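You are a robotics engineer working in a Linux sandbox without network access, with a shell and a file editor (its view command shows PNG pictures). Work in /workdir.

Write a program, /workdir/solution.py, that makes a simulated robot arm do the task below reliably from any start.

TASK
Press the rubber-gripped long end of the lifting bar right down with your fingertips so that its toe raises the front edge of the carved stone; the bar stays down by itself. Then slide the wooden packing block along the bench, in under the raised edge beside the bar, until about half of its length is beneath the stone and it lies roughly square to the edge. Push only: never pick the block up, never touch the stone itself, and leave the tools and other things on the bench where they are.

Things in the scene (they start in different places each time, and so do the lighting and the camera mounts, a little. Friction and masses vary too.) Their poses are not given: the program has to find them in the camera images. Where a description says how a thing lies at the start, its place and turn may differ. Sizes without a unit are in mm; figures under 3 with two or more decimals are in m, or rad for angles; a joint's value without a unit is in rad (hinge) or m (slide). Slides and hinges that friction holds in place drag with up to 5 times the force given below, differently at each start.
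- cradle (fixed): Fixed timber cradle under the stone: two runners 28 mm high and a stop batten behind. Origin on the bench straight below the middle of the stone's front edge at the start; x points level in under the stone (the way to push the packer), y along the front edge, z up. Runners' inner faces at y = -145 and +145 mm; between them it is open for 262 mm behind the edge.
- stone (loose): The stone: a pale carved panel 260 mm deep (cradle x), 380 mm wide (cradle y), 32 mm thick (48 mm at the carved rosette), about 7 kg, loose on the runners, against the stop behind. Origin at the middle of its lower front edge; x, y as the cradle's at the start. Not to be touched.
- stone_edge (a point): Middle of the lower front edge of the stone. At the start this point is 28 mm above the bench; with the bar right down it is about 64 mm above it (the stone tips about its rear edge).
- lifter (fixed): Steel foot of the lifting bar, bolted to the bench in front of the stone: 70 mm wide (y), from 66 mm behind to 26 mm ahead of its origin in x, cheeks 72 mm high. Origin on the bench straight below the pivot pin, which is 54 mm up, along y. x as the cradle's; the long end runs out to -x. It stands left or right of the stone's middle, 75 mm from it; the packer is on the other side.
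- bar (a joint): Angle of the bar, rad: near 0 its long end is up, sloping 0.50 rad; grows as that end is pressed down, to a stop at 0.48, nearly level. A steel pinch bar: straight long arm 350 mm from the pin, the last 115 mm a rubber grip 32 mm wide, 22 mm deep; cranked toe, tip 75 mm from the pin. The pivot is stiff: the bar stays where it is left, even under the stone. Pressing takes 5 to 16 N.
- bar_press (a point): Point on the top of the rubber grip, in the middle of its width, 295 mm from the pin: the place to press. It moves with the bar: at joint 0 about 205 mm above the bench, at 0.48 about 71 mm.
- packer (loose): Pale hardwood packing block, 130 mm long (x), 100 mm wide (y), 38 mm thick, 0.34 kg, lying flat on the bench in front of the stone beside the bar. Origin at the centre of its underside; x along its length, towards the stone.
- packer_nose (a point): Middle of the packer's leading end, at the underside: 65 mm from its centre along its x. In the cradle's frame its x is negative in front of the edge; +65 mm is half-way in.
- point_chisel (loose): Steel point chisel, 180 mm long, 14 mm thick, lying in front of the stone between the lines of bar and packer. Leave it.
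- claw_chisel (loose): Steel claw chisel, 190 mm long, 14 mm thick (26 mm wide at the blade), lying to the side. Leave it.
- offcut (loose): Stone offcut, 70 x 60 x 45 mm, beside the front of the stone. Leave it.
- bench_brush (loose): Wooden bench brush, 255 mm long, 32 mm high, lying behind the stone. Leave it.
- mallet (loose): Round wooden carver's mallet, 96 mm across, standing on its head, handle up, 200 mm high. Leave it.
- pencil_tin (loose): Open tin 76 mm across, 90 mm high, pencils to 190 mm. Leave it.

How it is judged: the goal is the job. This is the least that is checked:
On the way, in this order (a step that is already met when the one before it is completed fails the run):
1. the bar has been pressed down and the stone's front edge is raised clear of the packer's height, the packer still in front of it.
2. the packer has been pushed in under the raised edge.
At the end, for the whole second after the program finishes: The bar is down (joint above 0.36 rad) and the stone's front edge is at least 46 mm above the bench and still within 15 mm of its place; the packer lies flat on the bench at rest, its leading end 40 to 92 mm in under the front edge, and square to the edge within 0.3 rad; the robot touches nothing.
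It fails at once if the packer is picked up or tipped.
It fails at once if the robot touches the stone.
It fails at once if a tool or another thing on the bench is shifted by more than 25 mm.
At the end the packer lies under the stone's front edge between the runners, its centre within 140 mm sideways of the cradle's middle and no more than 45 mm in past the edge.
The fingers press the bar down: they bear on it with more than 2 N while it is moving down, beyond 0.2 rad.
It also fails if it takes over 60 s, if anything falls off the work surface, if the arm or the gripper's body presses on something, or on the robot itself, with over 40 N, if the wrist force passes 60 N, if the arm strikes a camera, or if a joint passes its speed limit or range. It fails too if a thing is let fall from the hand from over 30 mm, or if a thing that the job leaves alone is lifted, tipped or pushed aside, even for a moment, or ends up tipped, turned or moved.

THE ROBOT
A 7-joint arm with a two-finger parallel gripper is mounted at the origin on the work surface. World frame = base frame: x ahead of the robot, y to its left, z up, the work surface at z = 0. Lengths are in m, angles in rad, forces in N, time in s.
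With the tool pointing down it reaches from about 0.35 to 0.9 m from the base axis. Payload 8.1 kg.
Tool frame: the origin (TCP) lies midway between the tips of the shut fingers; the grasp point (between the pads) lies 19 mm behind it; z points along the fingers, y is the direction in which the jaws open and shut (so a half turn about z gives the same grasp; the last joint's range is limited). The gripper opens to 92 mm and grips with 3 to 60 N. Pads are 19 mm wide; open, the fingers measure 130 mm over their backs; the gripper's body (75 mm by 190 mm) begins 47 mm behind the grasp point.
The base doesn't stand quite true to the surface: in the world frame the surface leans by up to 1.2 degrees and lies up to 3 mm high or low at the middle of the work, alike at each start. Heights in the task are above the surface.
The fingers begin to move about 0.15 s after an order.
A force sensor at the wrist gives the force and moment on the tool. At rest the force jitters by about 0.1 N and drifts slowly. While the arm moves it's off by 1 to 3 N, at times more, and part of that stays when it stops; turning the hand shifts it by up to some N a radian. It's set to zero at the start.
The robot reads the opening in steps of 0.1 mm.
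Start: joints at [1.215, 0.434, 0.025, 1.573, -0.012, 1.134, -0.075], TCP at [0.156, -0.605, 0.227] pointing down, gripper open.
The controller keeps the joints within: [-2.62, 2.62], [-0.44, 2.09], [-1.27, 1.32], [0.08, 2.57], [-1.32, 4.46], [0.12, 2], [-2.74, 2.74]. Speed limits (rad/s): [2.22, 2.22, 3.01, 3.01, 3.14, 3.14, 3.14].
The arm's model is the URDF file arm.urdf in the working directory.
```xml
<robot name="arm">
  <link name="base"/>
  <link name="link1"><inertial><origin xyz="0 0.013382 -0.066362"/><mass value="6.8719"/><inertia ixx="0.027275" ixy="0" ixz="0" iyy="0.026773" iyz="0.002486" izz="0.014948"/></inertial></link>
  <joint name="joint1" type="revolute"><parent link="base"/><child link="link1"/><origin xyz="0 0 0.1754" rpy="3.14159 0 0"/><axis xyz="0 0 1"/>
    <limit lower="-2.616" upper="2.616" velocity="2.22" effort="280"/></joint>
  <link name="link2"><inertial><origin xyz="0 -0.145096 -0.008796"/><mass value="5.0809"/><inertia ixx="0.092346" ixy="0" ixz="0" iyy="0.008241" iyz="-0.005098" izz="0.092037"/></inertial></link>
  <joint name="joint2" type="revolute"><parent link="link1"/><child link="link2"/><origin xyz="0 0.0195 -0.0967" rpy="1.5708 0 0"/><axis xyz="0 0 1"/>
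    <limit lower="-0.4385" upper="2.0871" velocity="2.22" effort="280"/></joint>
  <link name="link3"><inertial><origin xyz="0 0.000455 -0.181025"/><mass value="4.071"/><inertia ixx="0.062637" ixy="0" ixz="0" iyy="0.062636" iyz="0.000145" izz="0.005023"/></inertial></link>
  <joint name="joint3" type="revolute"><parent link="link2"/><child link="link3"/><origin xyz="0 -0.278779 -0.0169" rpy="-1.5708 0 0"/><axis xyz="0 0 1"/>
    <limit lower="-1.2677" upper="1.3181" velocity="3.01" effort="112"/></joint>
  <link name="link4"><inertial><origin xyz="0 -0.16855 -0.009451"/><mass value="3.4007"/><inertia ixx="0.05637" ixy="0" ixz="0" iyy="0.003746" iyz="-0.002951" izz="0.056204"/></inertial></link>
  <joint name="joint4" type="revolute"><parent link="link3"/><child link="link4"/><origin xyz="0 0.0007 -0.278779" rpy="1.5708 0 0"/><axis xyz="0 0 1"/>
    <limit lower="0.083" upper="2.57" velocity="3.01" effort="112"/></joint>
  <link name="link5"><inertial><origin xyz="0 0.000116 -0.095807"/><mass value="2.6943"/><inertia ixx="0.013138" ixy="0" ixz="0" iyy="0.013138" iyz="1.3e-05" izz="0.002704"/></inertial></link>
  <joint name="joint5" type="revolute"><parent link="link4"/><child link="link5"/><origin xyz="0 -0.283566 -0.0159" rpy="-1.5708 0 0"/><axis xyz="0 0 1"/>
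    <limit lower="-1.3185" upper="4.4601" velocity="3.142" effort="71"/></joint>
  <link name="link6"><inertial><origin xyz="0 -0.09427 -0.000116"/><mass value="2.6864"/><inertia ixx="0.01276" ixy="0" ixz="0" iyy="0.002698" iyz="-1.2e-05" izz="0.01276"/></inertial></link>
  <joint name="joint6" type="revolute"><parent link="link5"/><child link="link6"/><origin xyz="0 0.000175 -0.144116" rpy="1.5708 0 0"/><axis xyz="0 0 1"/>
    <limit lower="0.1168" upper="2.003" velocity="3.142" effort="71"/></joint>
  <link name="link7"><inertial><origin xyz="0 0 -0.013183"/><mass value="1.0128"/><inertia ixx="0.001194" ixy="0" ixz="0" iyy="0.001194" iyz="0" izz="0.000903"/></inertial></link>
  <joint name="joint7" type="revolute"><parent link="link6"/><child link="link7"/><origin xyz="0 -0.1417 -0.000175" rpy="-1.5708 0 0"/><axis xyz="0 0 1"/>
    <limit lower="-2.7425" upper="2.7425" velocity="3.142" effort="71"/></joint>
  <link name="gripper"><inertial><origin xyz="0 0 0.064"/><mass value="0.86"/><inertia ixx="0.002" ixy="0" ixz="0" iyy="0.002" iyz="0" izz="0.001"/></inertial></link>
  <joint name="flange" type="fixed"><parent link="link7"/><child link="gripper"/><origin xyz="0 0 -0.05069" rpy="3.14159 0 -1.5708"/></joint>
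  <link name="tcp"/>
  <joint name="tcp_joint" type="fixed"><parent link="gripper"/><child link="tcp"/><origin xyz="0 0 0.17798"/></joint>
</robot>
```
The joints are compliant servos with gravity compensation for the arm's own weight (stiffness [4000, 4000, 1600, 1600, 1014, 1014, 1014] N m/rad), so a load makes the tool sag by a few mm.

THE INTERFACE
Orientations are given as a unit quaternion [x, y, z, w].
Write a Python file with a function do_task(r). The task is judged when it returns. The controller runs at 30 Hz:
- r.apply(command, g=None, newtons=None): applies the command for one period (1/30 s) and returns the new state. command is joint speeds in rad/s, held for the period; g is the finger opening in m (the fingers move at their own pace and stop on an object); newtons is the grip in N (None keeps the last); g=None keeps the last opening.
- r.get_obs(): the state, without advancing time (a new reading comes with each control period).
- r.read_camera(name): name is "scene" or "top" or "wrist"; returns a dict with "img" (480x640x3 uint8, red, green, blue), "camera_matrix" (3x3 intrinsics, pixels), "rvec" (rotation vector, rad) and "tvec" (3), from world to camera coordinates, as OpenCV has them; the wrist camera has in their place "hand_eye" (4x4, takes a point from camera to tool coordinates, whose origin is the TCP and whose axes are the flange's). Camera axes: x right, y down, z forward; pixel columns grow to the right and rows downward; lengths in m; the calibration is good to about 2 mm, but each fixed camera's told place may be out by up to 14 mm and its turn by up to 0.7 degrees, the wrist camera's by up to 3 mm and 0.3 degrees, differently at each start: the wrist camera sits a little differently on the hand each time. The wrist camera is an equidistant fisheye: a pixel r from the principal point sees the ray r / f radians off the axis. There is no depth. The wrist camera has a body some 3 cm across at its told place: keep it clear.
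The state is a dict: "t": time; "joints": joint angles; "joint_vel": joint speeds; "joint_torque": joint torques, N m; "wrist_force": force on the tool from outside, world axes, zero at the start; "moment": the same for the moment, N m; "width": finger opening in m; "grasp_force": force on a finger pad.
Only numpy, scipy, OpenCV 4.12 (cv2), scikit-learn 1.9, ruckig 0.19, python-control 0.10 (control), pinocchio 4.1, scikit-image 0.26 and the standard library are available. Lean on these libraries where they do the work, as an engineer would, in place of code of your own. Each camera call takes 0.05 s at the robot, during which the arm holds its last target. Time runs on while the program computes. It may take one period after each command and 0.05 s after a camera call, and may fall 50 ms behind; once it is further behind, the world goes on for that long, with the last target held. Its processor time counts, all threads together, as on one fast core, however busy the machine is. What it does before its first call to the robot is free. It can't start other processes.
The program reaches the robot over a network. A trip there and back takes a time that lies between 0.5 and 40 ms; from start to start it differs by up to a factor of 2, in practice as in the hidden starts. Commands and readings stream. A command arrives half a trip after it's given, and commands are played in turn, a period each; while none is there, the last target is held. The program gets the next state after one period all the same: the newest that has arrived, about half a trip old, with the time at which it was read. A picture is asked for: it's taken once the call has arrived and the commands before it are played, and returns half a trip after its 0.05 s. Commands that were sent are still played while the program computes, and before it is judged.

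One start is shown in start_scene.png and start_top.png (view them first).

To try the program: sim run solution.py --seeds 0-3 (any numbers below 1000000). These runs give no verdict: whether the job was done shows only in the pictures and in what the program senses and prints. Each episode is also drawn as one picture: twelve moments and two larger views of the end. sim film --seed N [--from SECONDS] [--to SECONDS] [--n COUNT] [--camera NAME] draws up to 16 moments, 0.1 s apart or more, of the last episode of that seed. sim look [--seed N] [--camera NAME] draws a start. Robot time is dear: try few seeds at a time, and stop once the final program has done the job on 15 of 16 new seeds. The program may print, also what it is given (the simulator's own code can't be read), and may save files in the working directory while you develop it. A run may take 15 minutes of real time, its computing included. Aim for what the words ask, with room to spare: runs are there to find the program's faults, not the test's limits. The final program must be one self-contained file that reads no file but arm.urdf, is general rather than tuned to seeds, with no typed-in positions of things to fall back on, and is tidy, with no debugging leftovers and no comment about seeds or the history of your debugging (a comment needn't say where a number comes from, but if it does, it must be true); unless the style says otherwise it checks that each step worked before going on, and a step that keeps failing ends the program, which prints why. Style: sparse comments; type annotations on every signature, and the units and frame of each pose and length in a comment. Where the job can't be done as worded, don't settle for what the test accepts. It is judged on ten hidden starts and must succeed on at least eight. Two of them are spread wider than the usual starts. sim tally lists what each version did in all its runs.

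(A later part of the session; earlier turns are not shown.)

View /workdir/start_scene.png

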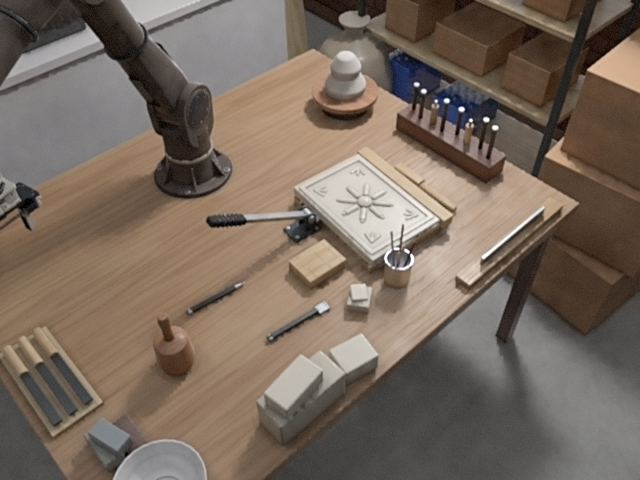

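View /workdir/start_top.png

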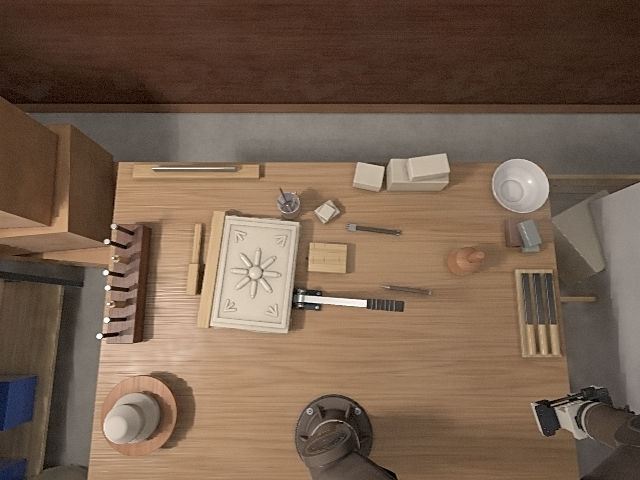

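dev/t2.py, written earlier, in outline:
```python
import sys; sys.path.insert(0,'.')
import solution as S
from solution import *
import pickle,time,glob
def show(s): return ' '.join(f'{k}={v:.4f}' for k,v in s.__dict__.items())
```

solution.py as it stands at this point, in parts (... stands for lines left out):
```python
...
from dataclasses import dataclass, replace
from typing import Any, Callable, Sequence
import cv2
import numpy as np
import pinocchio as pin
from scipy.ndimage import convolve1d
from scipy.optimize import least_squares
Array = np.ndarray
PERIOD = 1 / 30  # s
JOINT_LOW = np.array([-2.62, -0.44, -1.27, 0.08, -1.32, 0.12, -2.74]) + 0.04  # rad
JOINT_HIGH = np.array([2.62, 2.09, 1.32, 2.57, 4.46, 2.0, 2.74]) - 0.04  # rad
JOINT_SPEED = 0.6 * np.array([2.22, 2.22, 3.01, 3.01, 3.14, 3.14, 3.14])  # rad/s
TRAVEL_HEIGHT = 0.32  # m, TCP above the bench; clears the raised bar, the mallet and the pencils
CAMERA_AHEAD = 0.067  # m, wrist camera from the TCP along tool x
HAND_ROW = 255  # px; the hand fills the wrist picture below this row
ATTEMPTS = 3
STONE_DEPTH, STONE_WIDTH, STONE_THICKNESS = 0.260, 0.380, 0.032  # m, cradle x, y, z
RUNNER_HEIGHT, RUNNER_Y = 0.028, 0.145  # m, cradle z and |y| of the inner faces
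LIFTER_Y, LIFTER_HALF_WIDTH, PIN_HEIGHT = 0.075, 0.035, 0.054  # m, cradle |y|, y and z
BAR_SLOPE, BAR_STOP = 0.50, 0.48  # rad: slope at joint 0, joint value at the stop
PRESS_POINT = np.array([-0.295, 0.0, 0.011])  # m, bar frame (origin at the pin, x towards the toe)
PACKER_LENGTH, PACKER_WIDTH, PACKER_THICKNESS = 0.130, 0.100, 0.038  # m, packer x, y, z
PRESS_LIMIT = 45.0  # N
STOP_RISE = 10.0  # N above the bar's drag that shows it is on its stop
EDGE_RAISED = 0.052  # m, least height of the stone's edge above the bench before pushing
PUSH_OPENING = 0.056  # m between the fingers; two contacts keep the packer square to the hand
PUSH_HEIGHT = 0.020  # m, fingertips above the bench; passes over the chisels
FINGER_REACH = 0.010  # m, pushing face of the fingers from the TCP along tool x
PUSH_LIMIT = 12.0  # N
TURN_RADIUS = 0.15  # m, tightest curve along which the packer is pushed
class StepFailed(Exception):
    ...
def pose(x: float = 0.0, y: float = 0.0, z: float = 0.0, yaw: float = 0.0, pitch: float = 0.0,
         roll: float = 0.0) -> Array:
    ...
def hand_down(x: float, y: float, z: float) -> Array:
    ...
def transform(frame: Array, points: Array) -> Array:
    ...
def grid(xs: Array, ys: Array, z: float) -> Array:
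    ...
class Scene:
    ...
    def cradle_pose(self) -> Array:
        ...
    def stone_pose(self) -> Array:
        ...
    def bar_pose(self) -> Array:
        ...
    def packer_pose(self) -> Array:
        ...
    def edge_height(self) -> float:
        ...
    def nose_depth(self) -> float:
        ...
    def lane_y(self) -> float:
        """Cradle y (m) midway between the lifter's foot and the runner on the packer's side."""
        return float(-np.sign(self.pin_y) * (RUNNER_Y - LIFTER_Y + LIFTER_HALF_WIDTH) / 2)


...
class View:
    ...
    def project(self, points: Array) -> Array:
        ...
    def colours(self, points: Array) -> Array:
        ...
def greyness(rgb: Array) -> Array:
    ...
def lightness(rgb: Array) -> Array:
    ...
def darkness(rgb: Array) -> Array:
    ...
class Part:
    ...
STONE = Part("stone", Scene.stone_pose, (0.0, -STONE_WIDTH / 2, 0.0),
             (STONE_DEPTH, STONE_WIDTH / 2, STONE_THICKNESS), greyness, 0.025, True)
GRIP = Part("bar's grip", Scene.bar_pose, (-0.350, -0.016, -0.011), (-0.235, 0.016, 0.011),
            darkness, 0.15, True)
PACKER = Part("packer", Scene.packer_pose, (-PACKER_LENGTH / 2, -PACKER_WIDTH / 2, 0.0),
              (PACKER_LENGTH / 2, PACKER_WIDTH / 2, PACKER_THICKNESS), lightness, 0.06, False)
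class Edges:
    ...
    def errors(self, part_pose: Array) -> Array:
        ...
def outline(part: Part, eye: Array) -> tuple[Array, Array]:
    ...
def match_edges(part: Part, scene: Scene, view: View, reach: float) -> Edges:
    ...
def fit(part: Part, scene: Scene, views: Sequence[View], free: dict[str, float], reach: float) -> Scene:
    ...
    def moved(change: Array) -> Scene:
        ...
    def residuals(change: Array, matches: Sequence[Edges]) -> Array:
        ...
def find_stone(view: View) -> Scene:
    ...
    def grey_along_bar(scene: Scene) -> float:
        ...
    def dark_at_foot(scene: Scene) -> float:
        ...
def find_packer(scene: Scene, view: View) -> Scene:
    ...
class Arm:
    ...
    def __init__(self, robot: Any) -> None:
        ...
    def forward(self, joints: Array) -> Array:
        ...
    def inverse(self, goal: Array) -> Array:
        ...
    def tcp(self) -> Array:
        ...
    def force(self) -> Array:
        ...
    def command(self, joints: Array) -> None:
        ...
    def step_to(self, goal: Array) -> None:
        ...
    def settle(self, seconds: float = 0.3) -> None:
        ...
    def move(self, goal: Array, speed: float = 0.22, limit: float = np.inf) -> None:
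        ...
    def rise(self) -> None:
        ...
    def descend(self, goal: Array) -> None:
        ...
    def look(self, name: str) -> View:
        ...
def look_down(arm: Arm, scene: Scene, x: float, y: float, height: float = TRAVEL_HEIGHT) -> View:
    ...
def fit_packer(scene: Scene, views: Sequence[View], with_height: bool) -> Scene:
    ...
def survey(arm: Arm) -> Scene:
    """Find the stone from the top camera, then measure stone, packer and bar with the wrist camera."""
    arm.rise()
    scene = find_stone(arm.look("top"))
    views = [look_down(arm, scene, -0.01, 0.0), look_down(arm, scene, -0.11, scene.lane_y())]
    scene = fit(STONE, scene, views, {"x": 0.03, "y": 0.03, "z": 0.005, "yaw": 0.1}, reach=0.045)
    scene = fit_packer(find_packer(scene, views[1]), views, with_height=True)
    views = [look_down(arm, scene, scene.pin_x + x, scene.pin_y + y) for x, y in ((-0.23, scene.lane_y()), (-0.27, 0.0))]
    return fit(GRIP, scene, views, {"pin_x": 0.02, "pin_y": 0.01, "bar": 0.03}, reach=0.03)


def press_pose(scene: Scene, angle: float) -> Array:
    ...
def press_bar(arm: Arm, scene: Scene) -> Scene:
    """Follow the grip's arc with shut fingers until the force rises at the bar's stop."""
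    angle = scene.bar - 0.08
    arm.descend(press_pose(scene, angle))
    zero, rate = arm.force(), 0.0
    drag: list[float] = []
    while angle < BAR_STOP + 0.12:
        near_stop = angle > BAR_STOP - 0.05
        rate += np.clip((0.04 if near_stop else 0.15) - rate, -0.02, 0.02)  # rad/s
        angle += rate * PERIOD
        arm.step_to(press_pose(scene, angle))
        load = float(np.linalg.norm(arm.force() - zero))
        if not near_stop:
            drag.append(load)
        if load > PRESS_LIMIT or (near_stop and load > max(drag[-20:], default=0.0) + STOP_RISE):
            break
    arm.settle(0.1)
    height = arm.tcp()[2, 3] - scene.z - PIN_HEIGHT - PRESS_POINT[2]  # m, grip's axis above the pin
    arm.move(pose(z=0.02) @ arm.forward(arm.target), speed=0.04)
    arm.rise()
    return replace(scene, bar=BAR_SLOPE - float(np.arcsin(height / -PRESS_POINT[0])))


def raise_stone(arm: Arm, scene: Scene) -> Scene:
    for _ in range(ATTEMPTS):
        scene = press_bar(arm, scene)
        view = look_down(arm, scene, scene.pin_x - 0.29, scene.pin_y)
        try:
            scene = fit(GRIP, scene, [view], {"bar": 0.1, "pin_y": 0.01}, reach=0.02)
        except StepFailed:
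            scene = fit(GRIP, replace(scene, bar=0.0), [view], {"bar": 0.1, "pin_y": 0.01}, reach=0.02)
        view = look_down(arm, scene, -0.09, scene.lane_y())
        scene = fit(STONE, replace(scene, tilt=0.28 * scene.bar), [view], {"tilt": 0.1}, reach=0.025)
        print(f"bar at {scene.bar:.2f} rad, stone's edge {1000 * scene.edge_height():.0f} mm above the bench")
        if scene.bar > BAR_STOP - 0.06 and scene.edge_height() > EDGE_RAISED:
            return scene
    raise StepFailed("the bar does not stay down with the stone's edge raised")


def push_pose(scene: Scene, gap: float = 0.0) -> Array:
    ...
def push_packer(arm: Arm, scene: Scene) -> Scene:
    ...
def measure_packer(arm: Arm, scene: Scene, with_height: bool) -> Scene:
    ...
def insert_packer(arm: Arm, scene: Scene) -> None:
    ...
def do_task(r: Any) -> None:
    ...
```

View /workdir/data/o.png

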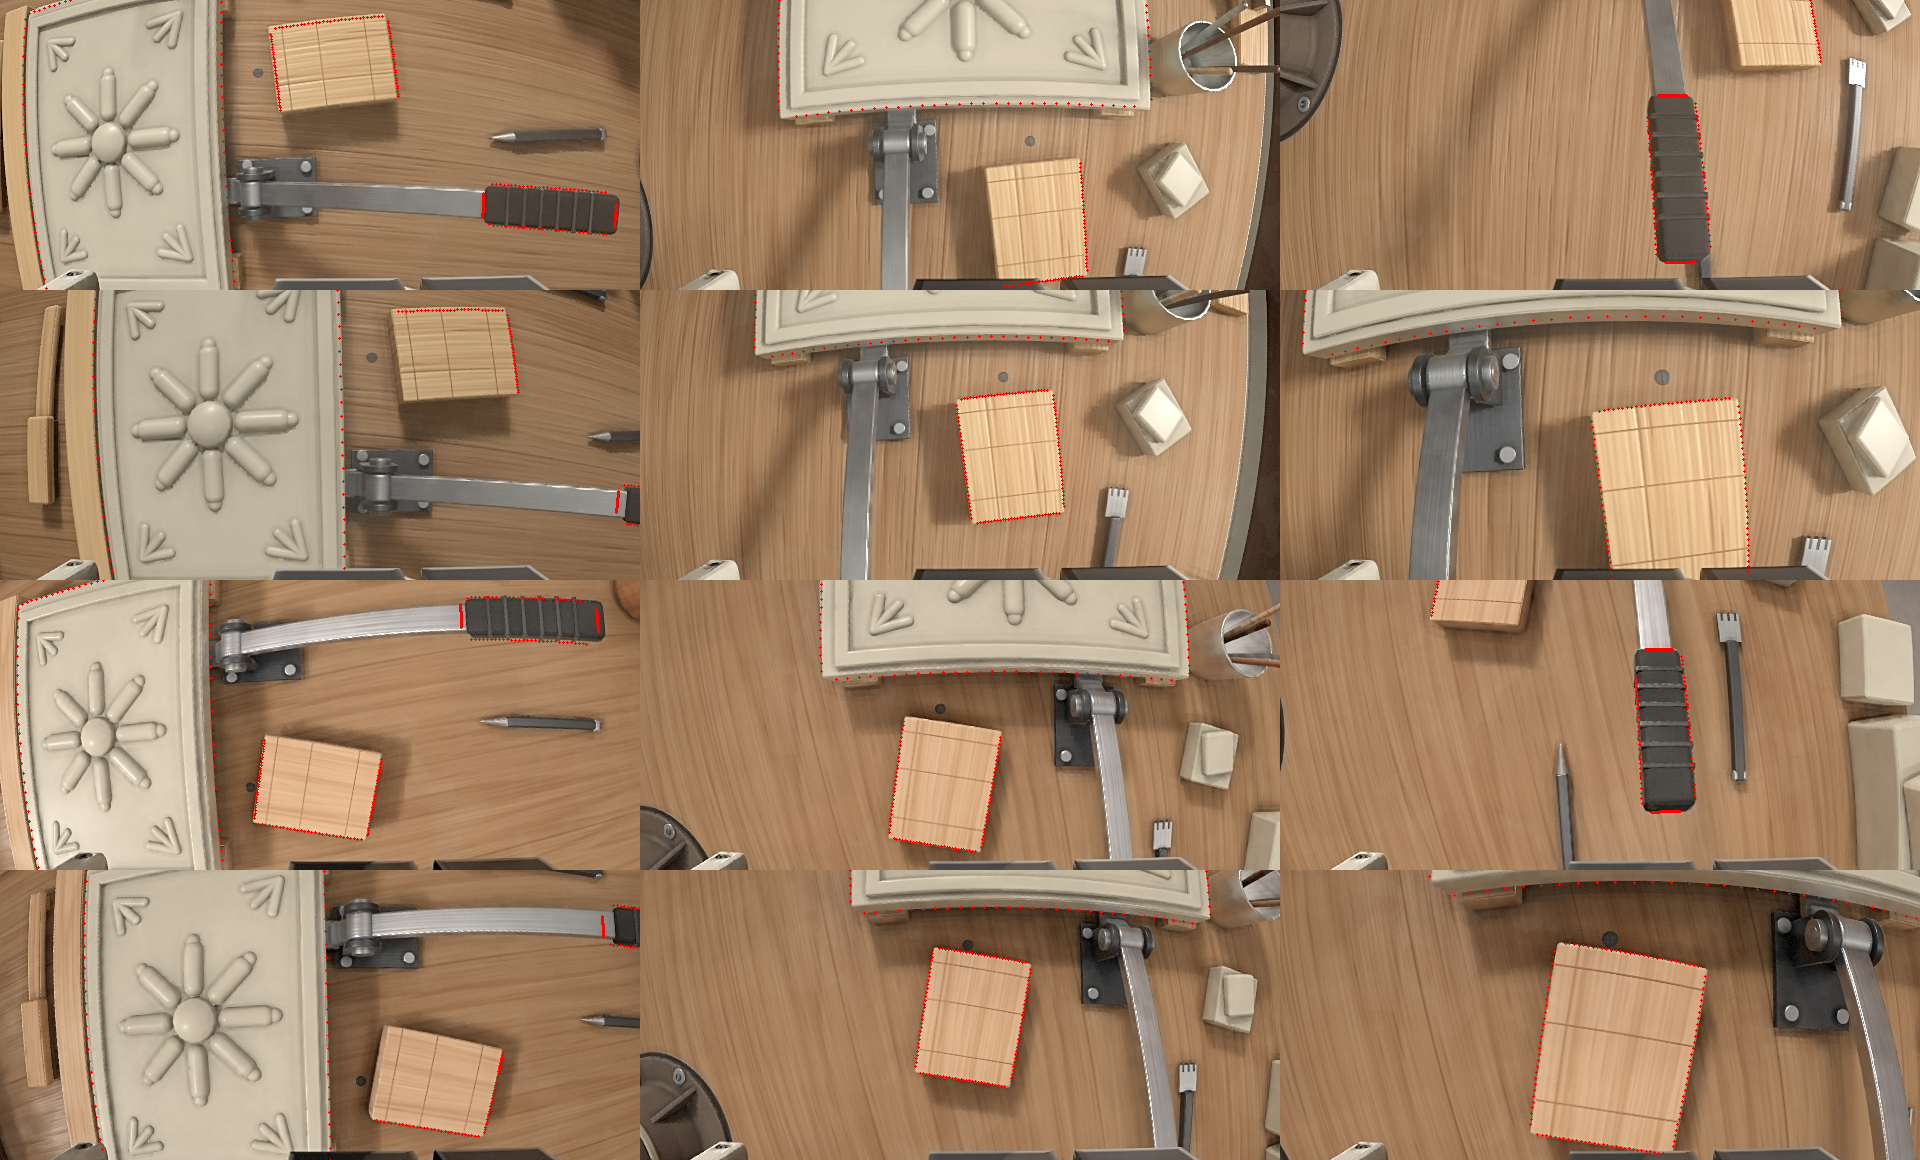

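```bash
cd /workdir; python3 - <<'E'
s=open('solution.py').read()
def rep(a,b):
    global s
    assert s.count(a)==1,a
    s=s.replace(a,b)
rep("return float(-np.sign(self.pin_y) * (RUNNER_Y - LIFTER_Y + LIFTER_HALF_WIDTH) / 2)","return float(self.pin_y - np.sign(self.pin_y) * (LIFTER_HALF_WIDTH + RUNNER_Y)) / 2")
rep('''    views = [look_down(arm, scene, -0.01, 0.0), look_down(arm, scene, -0.11, scene.lane_y())]
    scene = fit(STONE, scene, views, {"x": 0.03, "y": 0.03, "z": 0.005, "yaw": 0.1}, reach=0.045)
    scene = fit_packer(find_packer(scene, views[1]), views, with_height=True)
    views = [look_down(arm, scene, scene.pin_x + x, scene.pin_y + y) for x, y in ((-0.23, scene.lane_y()), (-0.27, 0.0))]
    return fit(GRIP, scene, views, {"pin_x": 0.02, "pin_y": 0.01, "bar": 0.03}, reach=0.03)
''','''    view = look_down(arm, scene, 0.01, 0.0)
    scene = fit(STONE, scene, [view], {"x": 0.03, "y": 0.03, "z": 0.005, "yaw": 0.1}, reach=0.045)
    view = look_down(arm, scene, -0.13, 1.3 * scene.lane_y())
    scene = fit_packer(find_packer(scene, view), [view], with_height=True)
    views = [look_down(arm, scene, scene.pin_x + x, y) for x, y in ((-0.24, 0.0), (-0.28, scene.pin_y))]
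    return fit(GRIP, scene, views, {"pin_x": 0.02, "pin_y": 0.02, "bar": 0.03}, reach=0.04)
''')
rep("angle = scene.bar - 0.08","angle = scene.bar - 0.12")
rep("look_down(arm, scene, -0.09, scene.lane_y())","look_down(arm, scene, 0.03, 0.0)")
open('solution.py','w').write(s)
E
cat > dev/tail.py <<'E'

import pickle
LOG=dict(steps=[],fits=[],marks=[])
_fit,_cmd,_task=fit,Arm.command,do_task
def fit(part,scene,views,free,reach):
    rec=[part.name,scene.__dict__,[(v.img.astype(np.uint8),v.intrinsics,v.camera_pose,v.fisheye) for v in views],free,reach,None]
    LOG['fits'].append(rec)
    out=_fit(part,scene,views,free,reach); rec[-1]=out.__dict__
    m=[match_edges(part,out,v,0.004) for v in views]; e=np.concatenate([x.errors(part.pose_in(out)) for x in m])
    print(f"  t={LOG['steps'][-1][0]:.1f}",part.name,' '.join(f'{k}={getattr(out,k):.4f}' for k in free),f'agree {(abs(e)<2.5).sum()}/{sum(x.sought for x in m)}')
    return out
def cmd(self,j):
    _cmd(self,j); LOG['steps'].append([self.state['t'],*self.tcp()[:3,3],*self.forward(self.target)[:3,3],*self.force()])
Arm.command=cmd
def do_task(r):
    try: _task(r)
    finally:
        name=f"data/run_{LOG['fits'][0][1]['x']:.3f}_{LOG['fits'][0][1]['y']:.3f}.pkl"; print(name)
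        pickle.dump(LOG,open(name,'wb'))
E
cat solution.py dev/tail.py > dev/logged.py; sim run dev/logged.py --seeds 0-1
```

```text
seed 0: ran (18.04 s, 0.29 s of it while the program computed)
  peaks (forces smoothed over 0.04 s; joint_speed as a share of its limit): {'wrist_N': 24.31, 'joint_speed': 0.43}
  printed:
      t=4.6 stone x=0.5530 y=0.1508 z=-0.0004 yaw=1.3754 agree 68/71
      t=5.7 packer packer_x=-0.1159 packer_y=0.0731 packer_yaw=-0.1858 packer_z=0.0006 agree 120/120
      t=7.8 bar's grip pin_x=-0.0321 pin_y=-0.0899 bar=0.0665 agree 177/240
    stopped: the bar's grip was not recognised (57 of 120 edge points agree)
    data/run_0.558_0.151.pkl
seed 1: ran (30.96 s, 0.29 s of it while the program computed)
  peaks (forces smoothed over 0.04 s; joint_speed as a share of its limit): {'wrist_N': 27.53, 'joint_speed': 0.44}
  printed:
      t=4.7 stone x=0.5518 y=0.1606 z=-0.0008 yaw=1.6744 agree 70/75
      t=5.8 packer packer_x=-0.1220 packer_y=-0.0752 packer_yaw=0.1002 packer_z=-0.0025 agree 120/120
      t=8.0 bar's grip pin_x=-0.0344 pin_y=0.0652 bar=0.0337 agree 156/210
      t=16.9 bar's grip bar=0.5014 pin_y=0.0666 agree 120/120
      t=18.9 stone tilt=0.1353 agree 65/73
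    bar at 0.50 rad, stone's edge 63 mm above the bench
      t=20.2 packer packer_x=-0.1219 packer_y=-0.0754 packer_yaw=0.1010 packer_z=-0.0026 agree 120/120
      t=29.6 packer packer_x=0.0022 packer_y=-0.0648 packer_yaw=0.0060 agree 55/55
    packer 67 mm in, 0.01 rad off square
    done
    data/run_0.542_0.178.pkl
seed 0 drawn, picture: /workdir/pics/film_5_0.png
seed 1 drawn, picture: /workdir/pics/film_5_1.png
2 run
```

```bash
cd /workdir; cat > dev/show.py <<'E'
import sys; sys.path[:0]=['.','dev']
from t2 import *
rows=[]
for f in sys.argv[1:]:
    L=pickle.load(open(f,'rb')); ims=[]
    for name,s0,vs,free,reach,s1 in L['fits']:
        for x in vs: ims.append(draw(View(x[0].astype(np.float32),*x[1:]),Scene(**(s1 or s0))))
    while len(ims)%3: ims.append(ims[0]*0)
    rows+=[np.hstack(ims[i:i+3]) for i in range(0,len(ims),3)]
cv2.imwrite('data/o.png',np.vstack(rows))
E
python3 dev/show.py data/run_*.pkl; python3 -c "
import pickle,numpy as np
np.set_printoptions(precision=3,suppress=True,linewidth=150)
for f,t1 in (('data/run_0.558_0.151.pkl',16),('data/run_0.542_0.178.pkl',29)):
  S=np.array(pickle.load(open(f,'rb'))['steps']); S[:,1:7]*=1000
  print(S[(S[:,0]>9)&(S[:,0]<t1)&(S[:,3]<230)][::5].round(1))
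"
```

View /workdir/data/o.png

View /workdir/pics/film_5_1.png

```text
[[   9.4  587.3 -138.6  228.8  587.3 -138.6  229.1   -4.6   -1.    -0.2]
 [   9.5  586.9 -138.5  218.6  587.3 -138.6  219.5   -4.8   -1.6   -0.6]
 [   9.7  587.  -138.6  217.6  587.3 -138.6  218.1   -4.8   -1.9    0.1]
 [   9.9  587.3 -138.6  218.   587.3 -138.6  218.1   -5.3   -2.1    0. ]
 [  10.   587.3 -138.8  217.7  587.2 -138.9  217.6   -5.1   -1.3   -0.6]
 [  10.2  587.  -141.4  213.7  586.7 -141.6  213.5   -5.1   -0.7    0.4]
 [  10.4  586.  -145.5  207.2  585.9 -145.4  207.2   -4.9   -2.5   -0. ]
 [  10.5  585.2 -149.2  200.8  585.2 -149.1  200.9   -5.    -2.     0.4]
 [  10.7  584.7 -152.4  194.6  584.5 -152.6  194.4   -4.9   -0.8    3.6]
 [  10.9  584.2 -155.2  188.8  583.9 -156.   187.9   -9.     1.6   11.5]
 [  11.   583.6 -158.3  182.4  583.2 -159.2  181.3   -8.6    1.4   11.7]
 [  11.2  582.9 -161.3  175.8  582.6 -162.3  174.6   -9.9    2.6   11.5]
 [  11.4  582.3 -164.2  169.   582.  -165.2  167.8   -9.8    1.9   12. ]
 [  11.5  581.7 -166.9  162.1  581.5 -167.9  161.    -9.8    2.    11.6]
 [  11.7  581.1 -169.4  155.2  581.  -170.4  154.1   -9.9    1.4   12.9]
 [  11.9  580.5 -171.8  148.2  580.5 -172.8  147.1  -10.4    1.8   12.5]
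 [  12.   580.  -174.   141.1  580.1 -175.   140.1  -10.     1.4   11.5]
 [  12.2  579.6 -176.1  133.9  579.7 -177.   133.   -10.1    1.8   11.9]
 [  12.4  579.1 -177.9  126.8  579.3 -178.9  125.8   -9.8    2.8   11.5]
 [  12.5  578.7 -179.6  119.5  579.  -180.6  118.7  -10.6    3.1   11.9]
 [  12.7  578.3 -181.1  112.3  578.7 -182.1  111.4  -10.9    1.9   11.8]
 [  12.9  578.  -182.4  104.9  578.4 -183.4  104.2  -11.     2.    11.7]
 [  13.   577.7 -183.6   97.6  578.2 -184.6   96.9  -10.5    1.2   11.8]
 [  13.2  577.4 -184.5   90.2  578.  -185.5   89.6  -10.8    2.6   12.1]
 [  13.4  577.1 -185.3   83.3  577.9 -186.3   82.8  -10.4    2.1   11.4]
 [  13.5  577.  -185.5   80.5  577.8 -186.5   80.   -11.2    2.5   11.7]
 [  13.7  577.  -185.7   78.7  577.8 -186.7   78.   -10.9    2.4   11.8]
 [  13.9  576.9 -185.8   76.7  577.7 -186.9   76.1  -11.5    2.2   11.7]
 [  14.   576.9 -185.9   74.8  577.7 -187.    74.1  -11.6    2.2   11.6]
 [  14.2  576.8 -186.    72.8  577.7 -187.1   72.2  -11.4    2.1   11.9]
 [  14.4  576.8 -186.1   72.4  577.7 -187.2   71.4  -13.     2.7   15.9]
 [  14.5  577.2 -186.7   75.4  577.7 -187.2   75.6   -4.9   -1.5    0.1]
 [  14.7  577.7 -187.1   87.4  577.7 -187.2   87.2   -4.8   -1.9   -0.1]
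 [  14.9  578.3 -187.3   92.3  577.7 -187.2   91.4   -4.9   -2.    -0. ]
 [  15.   577.  -187.    97.6  577.7 -187.2   98.8   -5.9   -2.2   -1.7]
 [  15.2  576.1 -186.7  134.   577.7 -187.2  135.8   -3.2   -1.    -0.1]
 [  15.4  576.6 -186.9  198.8  577.7 -187.2  198.8   -3.2   -3.4   -1.5]]
[[   9.6  515.1 -118.7  229.1  515.3 -118.7  229.7    0.4    4.4    0.4]
 [   9.8  514.9 -118.7  224.9  515.3 -118.7  225.6    0.9    4.3    0.2]
 [  10.   515.2 -118.7  225.5  515.3 -118.7  225.6    0.5    4.3   -0. ]
 [  10.1  515.3 -118.7  225.6  515.3 -118.7  225.6    0.7    4.2   -0.2]
 [  10.3  515.6 -120.2  223.5  515.5 -120.4  223.2    1.7    3.8    0.4]
 [  10.4  516.  -124.4  217.5  515.9 -124.4  217.4    1.1    4.6    1.2]
 [  10.6  516.3 -128.5  211.2  516.3 -128.4  211.2    1.9    4.3   -0.4]
 [  10.8  516.7 -132.3  204.9  516.7 -132.2  204.9    0.9    6.6    1.9]
 [  11.   517.1 -135.7  198.7  517.1 -135.9  198.6    0.3    6.3    3.3]
 [  11.1  517.5 -138.9  192.4  517.4 -139.5  192.1   -2.8    8.5   11.6]
 [  11.3  517.8 -141.9  186.4  517.8 -142.8  185.5   -3.6    8.8   11.7]
 [  11.4  518.  -145.   179.7  518.1 -146.   178.9   -3.6    8.2   11.2]
 [  11.6  518.3 -148.   173.   518.4 -149.1  172.2   -5.2    8.7   11.7]
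 [  11.8  518.5 -150.8  166.2  518.7 -151.9  165.4   -3.9    9.2   11.6]
 [  12.   518.7 -153.5  159.3  519.  -154.7  158.5   -4.2    8.9   12.8]
 [  12.1  518.9 -156.   152.3  519.3 -157.2  151.6   -4.4    9.8   11.7]
 [  12.3  519.  -158.3  145.3  519.5 -159.5  144.6   -4.9    9.5   12. ]
 [  12.4  519.2 -160.4  138.2  519.7 -161.7  137.6   -4.8    9.7   12.7]
 [  12.6  519.3 -162.4  131.   520.  -163.7  130.5   -4.8    9.9   12.8]
 [  12.8  519.4 -164.2  123.8  520.1 -165.6  123.3   -5.8    9.6   12.5]
 [  13.   519.5 -165.8  116.6  520.3 -167.2  116.1   -5.1   10.2   13.2]
 [  13.1  519.6 -167.2  109.3  520.5 -168.7  108.9   -5.6   10.8   12.7]
 [  13.3  519.6 -168.5  102.   520.6 -170.   101.7   -5.    11.    12.3]
 [  13.4  519.6 -169.5   94.7  520.7 -171.1   94.4   -6.1    9.5   12.6]
 [  13.6  519.6 -170.4   87.3  520.8 -172.    87.    -6.5   10.1   12. ]
 [  13.8  519.6 -171.    80.9  520.9 -172.7   80.9   -5.8   10.1   12. ]
 [  14.   519.5 -171.2   78.7  520.9 -172.9   78.5   -6.4   10.7   12. ]
 [  14.1  519.5 -171.3   76.8  520.9 -173.1   76.6   -5.9   10.4   12.1]
 [  14.3  519.5 -171.4   74.9  520.9 -173.2   74.6   -6.5   10.7   12.6]
 [  14.4  519.5 -171.6   73.   521.  -173.3   72.6   -9.2   12.    22.1]
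 [  14.6  519.5 -171.5   73.   521.  -173.4   72.3   -7.8   11.2   15.7]
 [  14.8  520.5 -172.9   78.3  521.  -173.4   78.6    1.5    3.7   -0.4]
 [  15.   521.1 -173.4   90.3  521.  -173.4   89.8    0.7    3.6   -0.3]
 [  15.1  521.5 -173.5   93.   521.  -173.4   92.3    0.6    4.1   -0.1]
 [  15.3  520.1 -173.1  103.   521.  -173.4  104.3    0.4    5.6   -1.3]
 [  15.4  519.5 -173.   146.2  521.  -173.4  147.5   -0.2    3.9   -0.3]
 [  15.6  520.1 -173.2  213.7  521.  -173.4  213.     0.9    3.8   -0.3]
 [  19.7  637.2   -7.8  209.6  636.8   -4.7  211.6   -1.4    2.7   -0.1]
 [  19.8  645.9  -22.5  197.2  645.8  -19.1  199.6    1.3    3.2   -0.4]
 [  20.   646.1  -20.3  198.5  646.1  -19.5  199.2    0.8    4.3    0.1]
 [  20.2  646.1  -19.6  199.1  646.1  -19.5  199.2    0.8    4.6   -0. ]
 [  20.4  647.3  -21.2  199.2  647.6  -22.1  199.2    1.4    4.6    0.2]
 [  20.5  654.1  -33.7  199.2  654.   -34.1  199.2    1.5    4.9    1. ]
 [  20.7  658.1  -42.3  199.1  657.7  -40.8  199.2    0.8    4.     0.2]
 [  20.9  658.4  -41.2  195.4  657.7  -40.9  194.1   -0.3    3.1    0.9]
 [  21.   659.3  -41.   162.1  657.7  -40.9  159.9    1.4    4.1    1.9]
 [  21.2  658.2  -40.9  105.6  657.7  -40.9  106.    -0.6    5.    -1.5]
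 [  21.4  656.3  -40.8   62.7  657.7  -40.9   65.8   -0.4    3.2   -1.4]
 [  21.5  656.2  -40.8   53.9  657.7  -40.9   56.6    0.5    4.9   -0.2]
 [  21.7  657.9  -40.9   54.   657.7  -40.9   54.     0.6    4.6    1.2]
 [  21.9  658.3  -40.9   43.1  657.7  -40.9   42.7    1.2    3.6    0.7]
 [  22.   657.9  -40.9   27.2  657.7  -40.9   27.6    1.3    4.3    0.1]
 [  22.2  657.4  -40.9   17.   657.7  -40.9   18.     1.     4.6   -0.3]
 [  22.4  657.5  -40.9   16.   657.7  -40.9   16.6    0.8    4.2    0.5]
 [  22.5  657.8  -40.9   16.5  657.7  -40.9   16.6    0.9    4.8    0.6]
 [  22.7  657.8  -40.7   16.5  657.7  -40.6   16.6    0.8    4.4    0.2]
 [  22.9  657.3  -38.4   16.5  657.2  -38.2   16.6    1.1    4.8    0.6]
 [  23.   656.3  -33.6   16.5  656.2  -33.6   16.6    0.7    4.7   -0.2]
 [  23.2  655.3  -28.5   16.5  655.2  -28.7   16.6    1.7    4.6    0.1]
 [  23.4  655.1  -23.8   16.6  655.1  -23.6   16.6    0.7    3.3   -0.2]
 [  23.5  656.5  -18.3   16.5  656.4  -18.1   16.6    0.9    4.3   -0.6]
 [  23.7  655.5  -13.4   16.5  655.3  -13.2   16.6    1.3    3.5   -0.3]
 [  23.9  654.2   -8.6   16.5  654.    -8.4   16.6    1.     4.1   -0.1]
 [  24.   652.9   -3.8   16.5  652.8   -3.6   16.6    1.3    4.2   -0.4]
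 [  24.2  651.6    1.1   16.5  651.5    1.3   16.6    0.9    3.6    0.2]
 [  24.4  649.9    5.8   16.5  649.7    6.    16.6    1.2    3.8   -0.2]
 [  24.5  648.2   10.5   16.6  648.    10.7   16.6    1.6    3.3   -0.8]
 [  24.7  646.5   15.2   16.6  646.4   15.5   16.6    1.     4.5   -0.4]
 [  24.9  644.9   20.    16.6  644.8   20.2   16.6    1.     3.5    0.1]
 [  25.   643.4   24.8   16.6  643.3   25.    16.6    1.1    3.6    0.1]
 [  25.2  641.9   29.6   16.6  641.8   29.8   16.6    1.1    3.7    0.4]
 [  25.4  640.5   34.4   16.6  640.3   34.6   16.6    0.6    4.1   -0.5]
 [  25.5  638.5   39.1   16.6  638.3   39.3   16.6    1.1    3.1   -0.9]
 [  25.7  636.4   43.7   16.6  636.2   44.    16.6    1.9    3.1   -0.2]
 [  25.9  634.5   48.5   16.6  634.3   48.7   16.6    1.9    4.     0.2]
 [  26.   632.7   53.3   16.6  632.6   53.5   16.6    1.5    3.2    0.3]
 [  26.2  631.1   58.1   16.6  631.    58.3   16.6    2.2    3.9   -0.2]
 [  26.4  629.6   62.9   16.6  629.5   63.2   16.6    0.9    3.4   -0.5]
 [  26.5  628.2   67.8   16.6  628.    68.    16.6    0.8    3.1   -0.3]
 [  26.7  626.9   72.7   16.6  626.7   72.9   16.6    0.3    3.2    0.6]
 [  26.9  626.1   77.6   16.6  625.9   77.9   16.6    0.5    3.6    0.3]
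 [  27.   625.6   82.6   16.6  625.4   82.8   16.6    1.     3.7    0.9]
 [  27.2  625.2   86.7   16.6  625.    86.7   16.6    1.4    3.2   -0.1]
 [  27.4  624.9   89.4   16.6  624.7   89.5   16.6    0.9    3.6    0.1]
 [  27.5  624.7   91.3   16.6  624.5   91.5   16.6    1.6    3.3    0.1]
 [  27.7  624.5   92.6   16.6  624.4   92.9   16.6    1.3    3.4    0.2]
 [  27.9  624.5   92.7   16.6  624.5   92.1   16.6    0.7    4.8   -0.4]
 [  28.   625.6   82.7   16.6  625.5   81.9   16.6    1.6    4.7   -0.1]
 [  28.2  626.7   72.1   16.6  626.4   73.3   16.6    1.3    4.2    0. ]
 [  28.4  625.6   72.3   20.6  626.4   72.9   22.4   -0.2    3.5   -1.8]
 [  28.5  624.    72.5   74.   626.5   72.9   76.6    3.8    1.5    1.2]
 [  28.7  627.9   73.1  135.1  626.5   72.9  130.7    1.3    3.5    2.8]
 [  28.9  627.9   73.1  140.1  626.5   72.7  137.8    1.     4.6   -0.5]]
```

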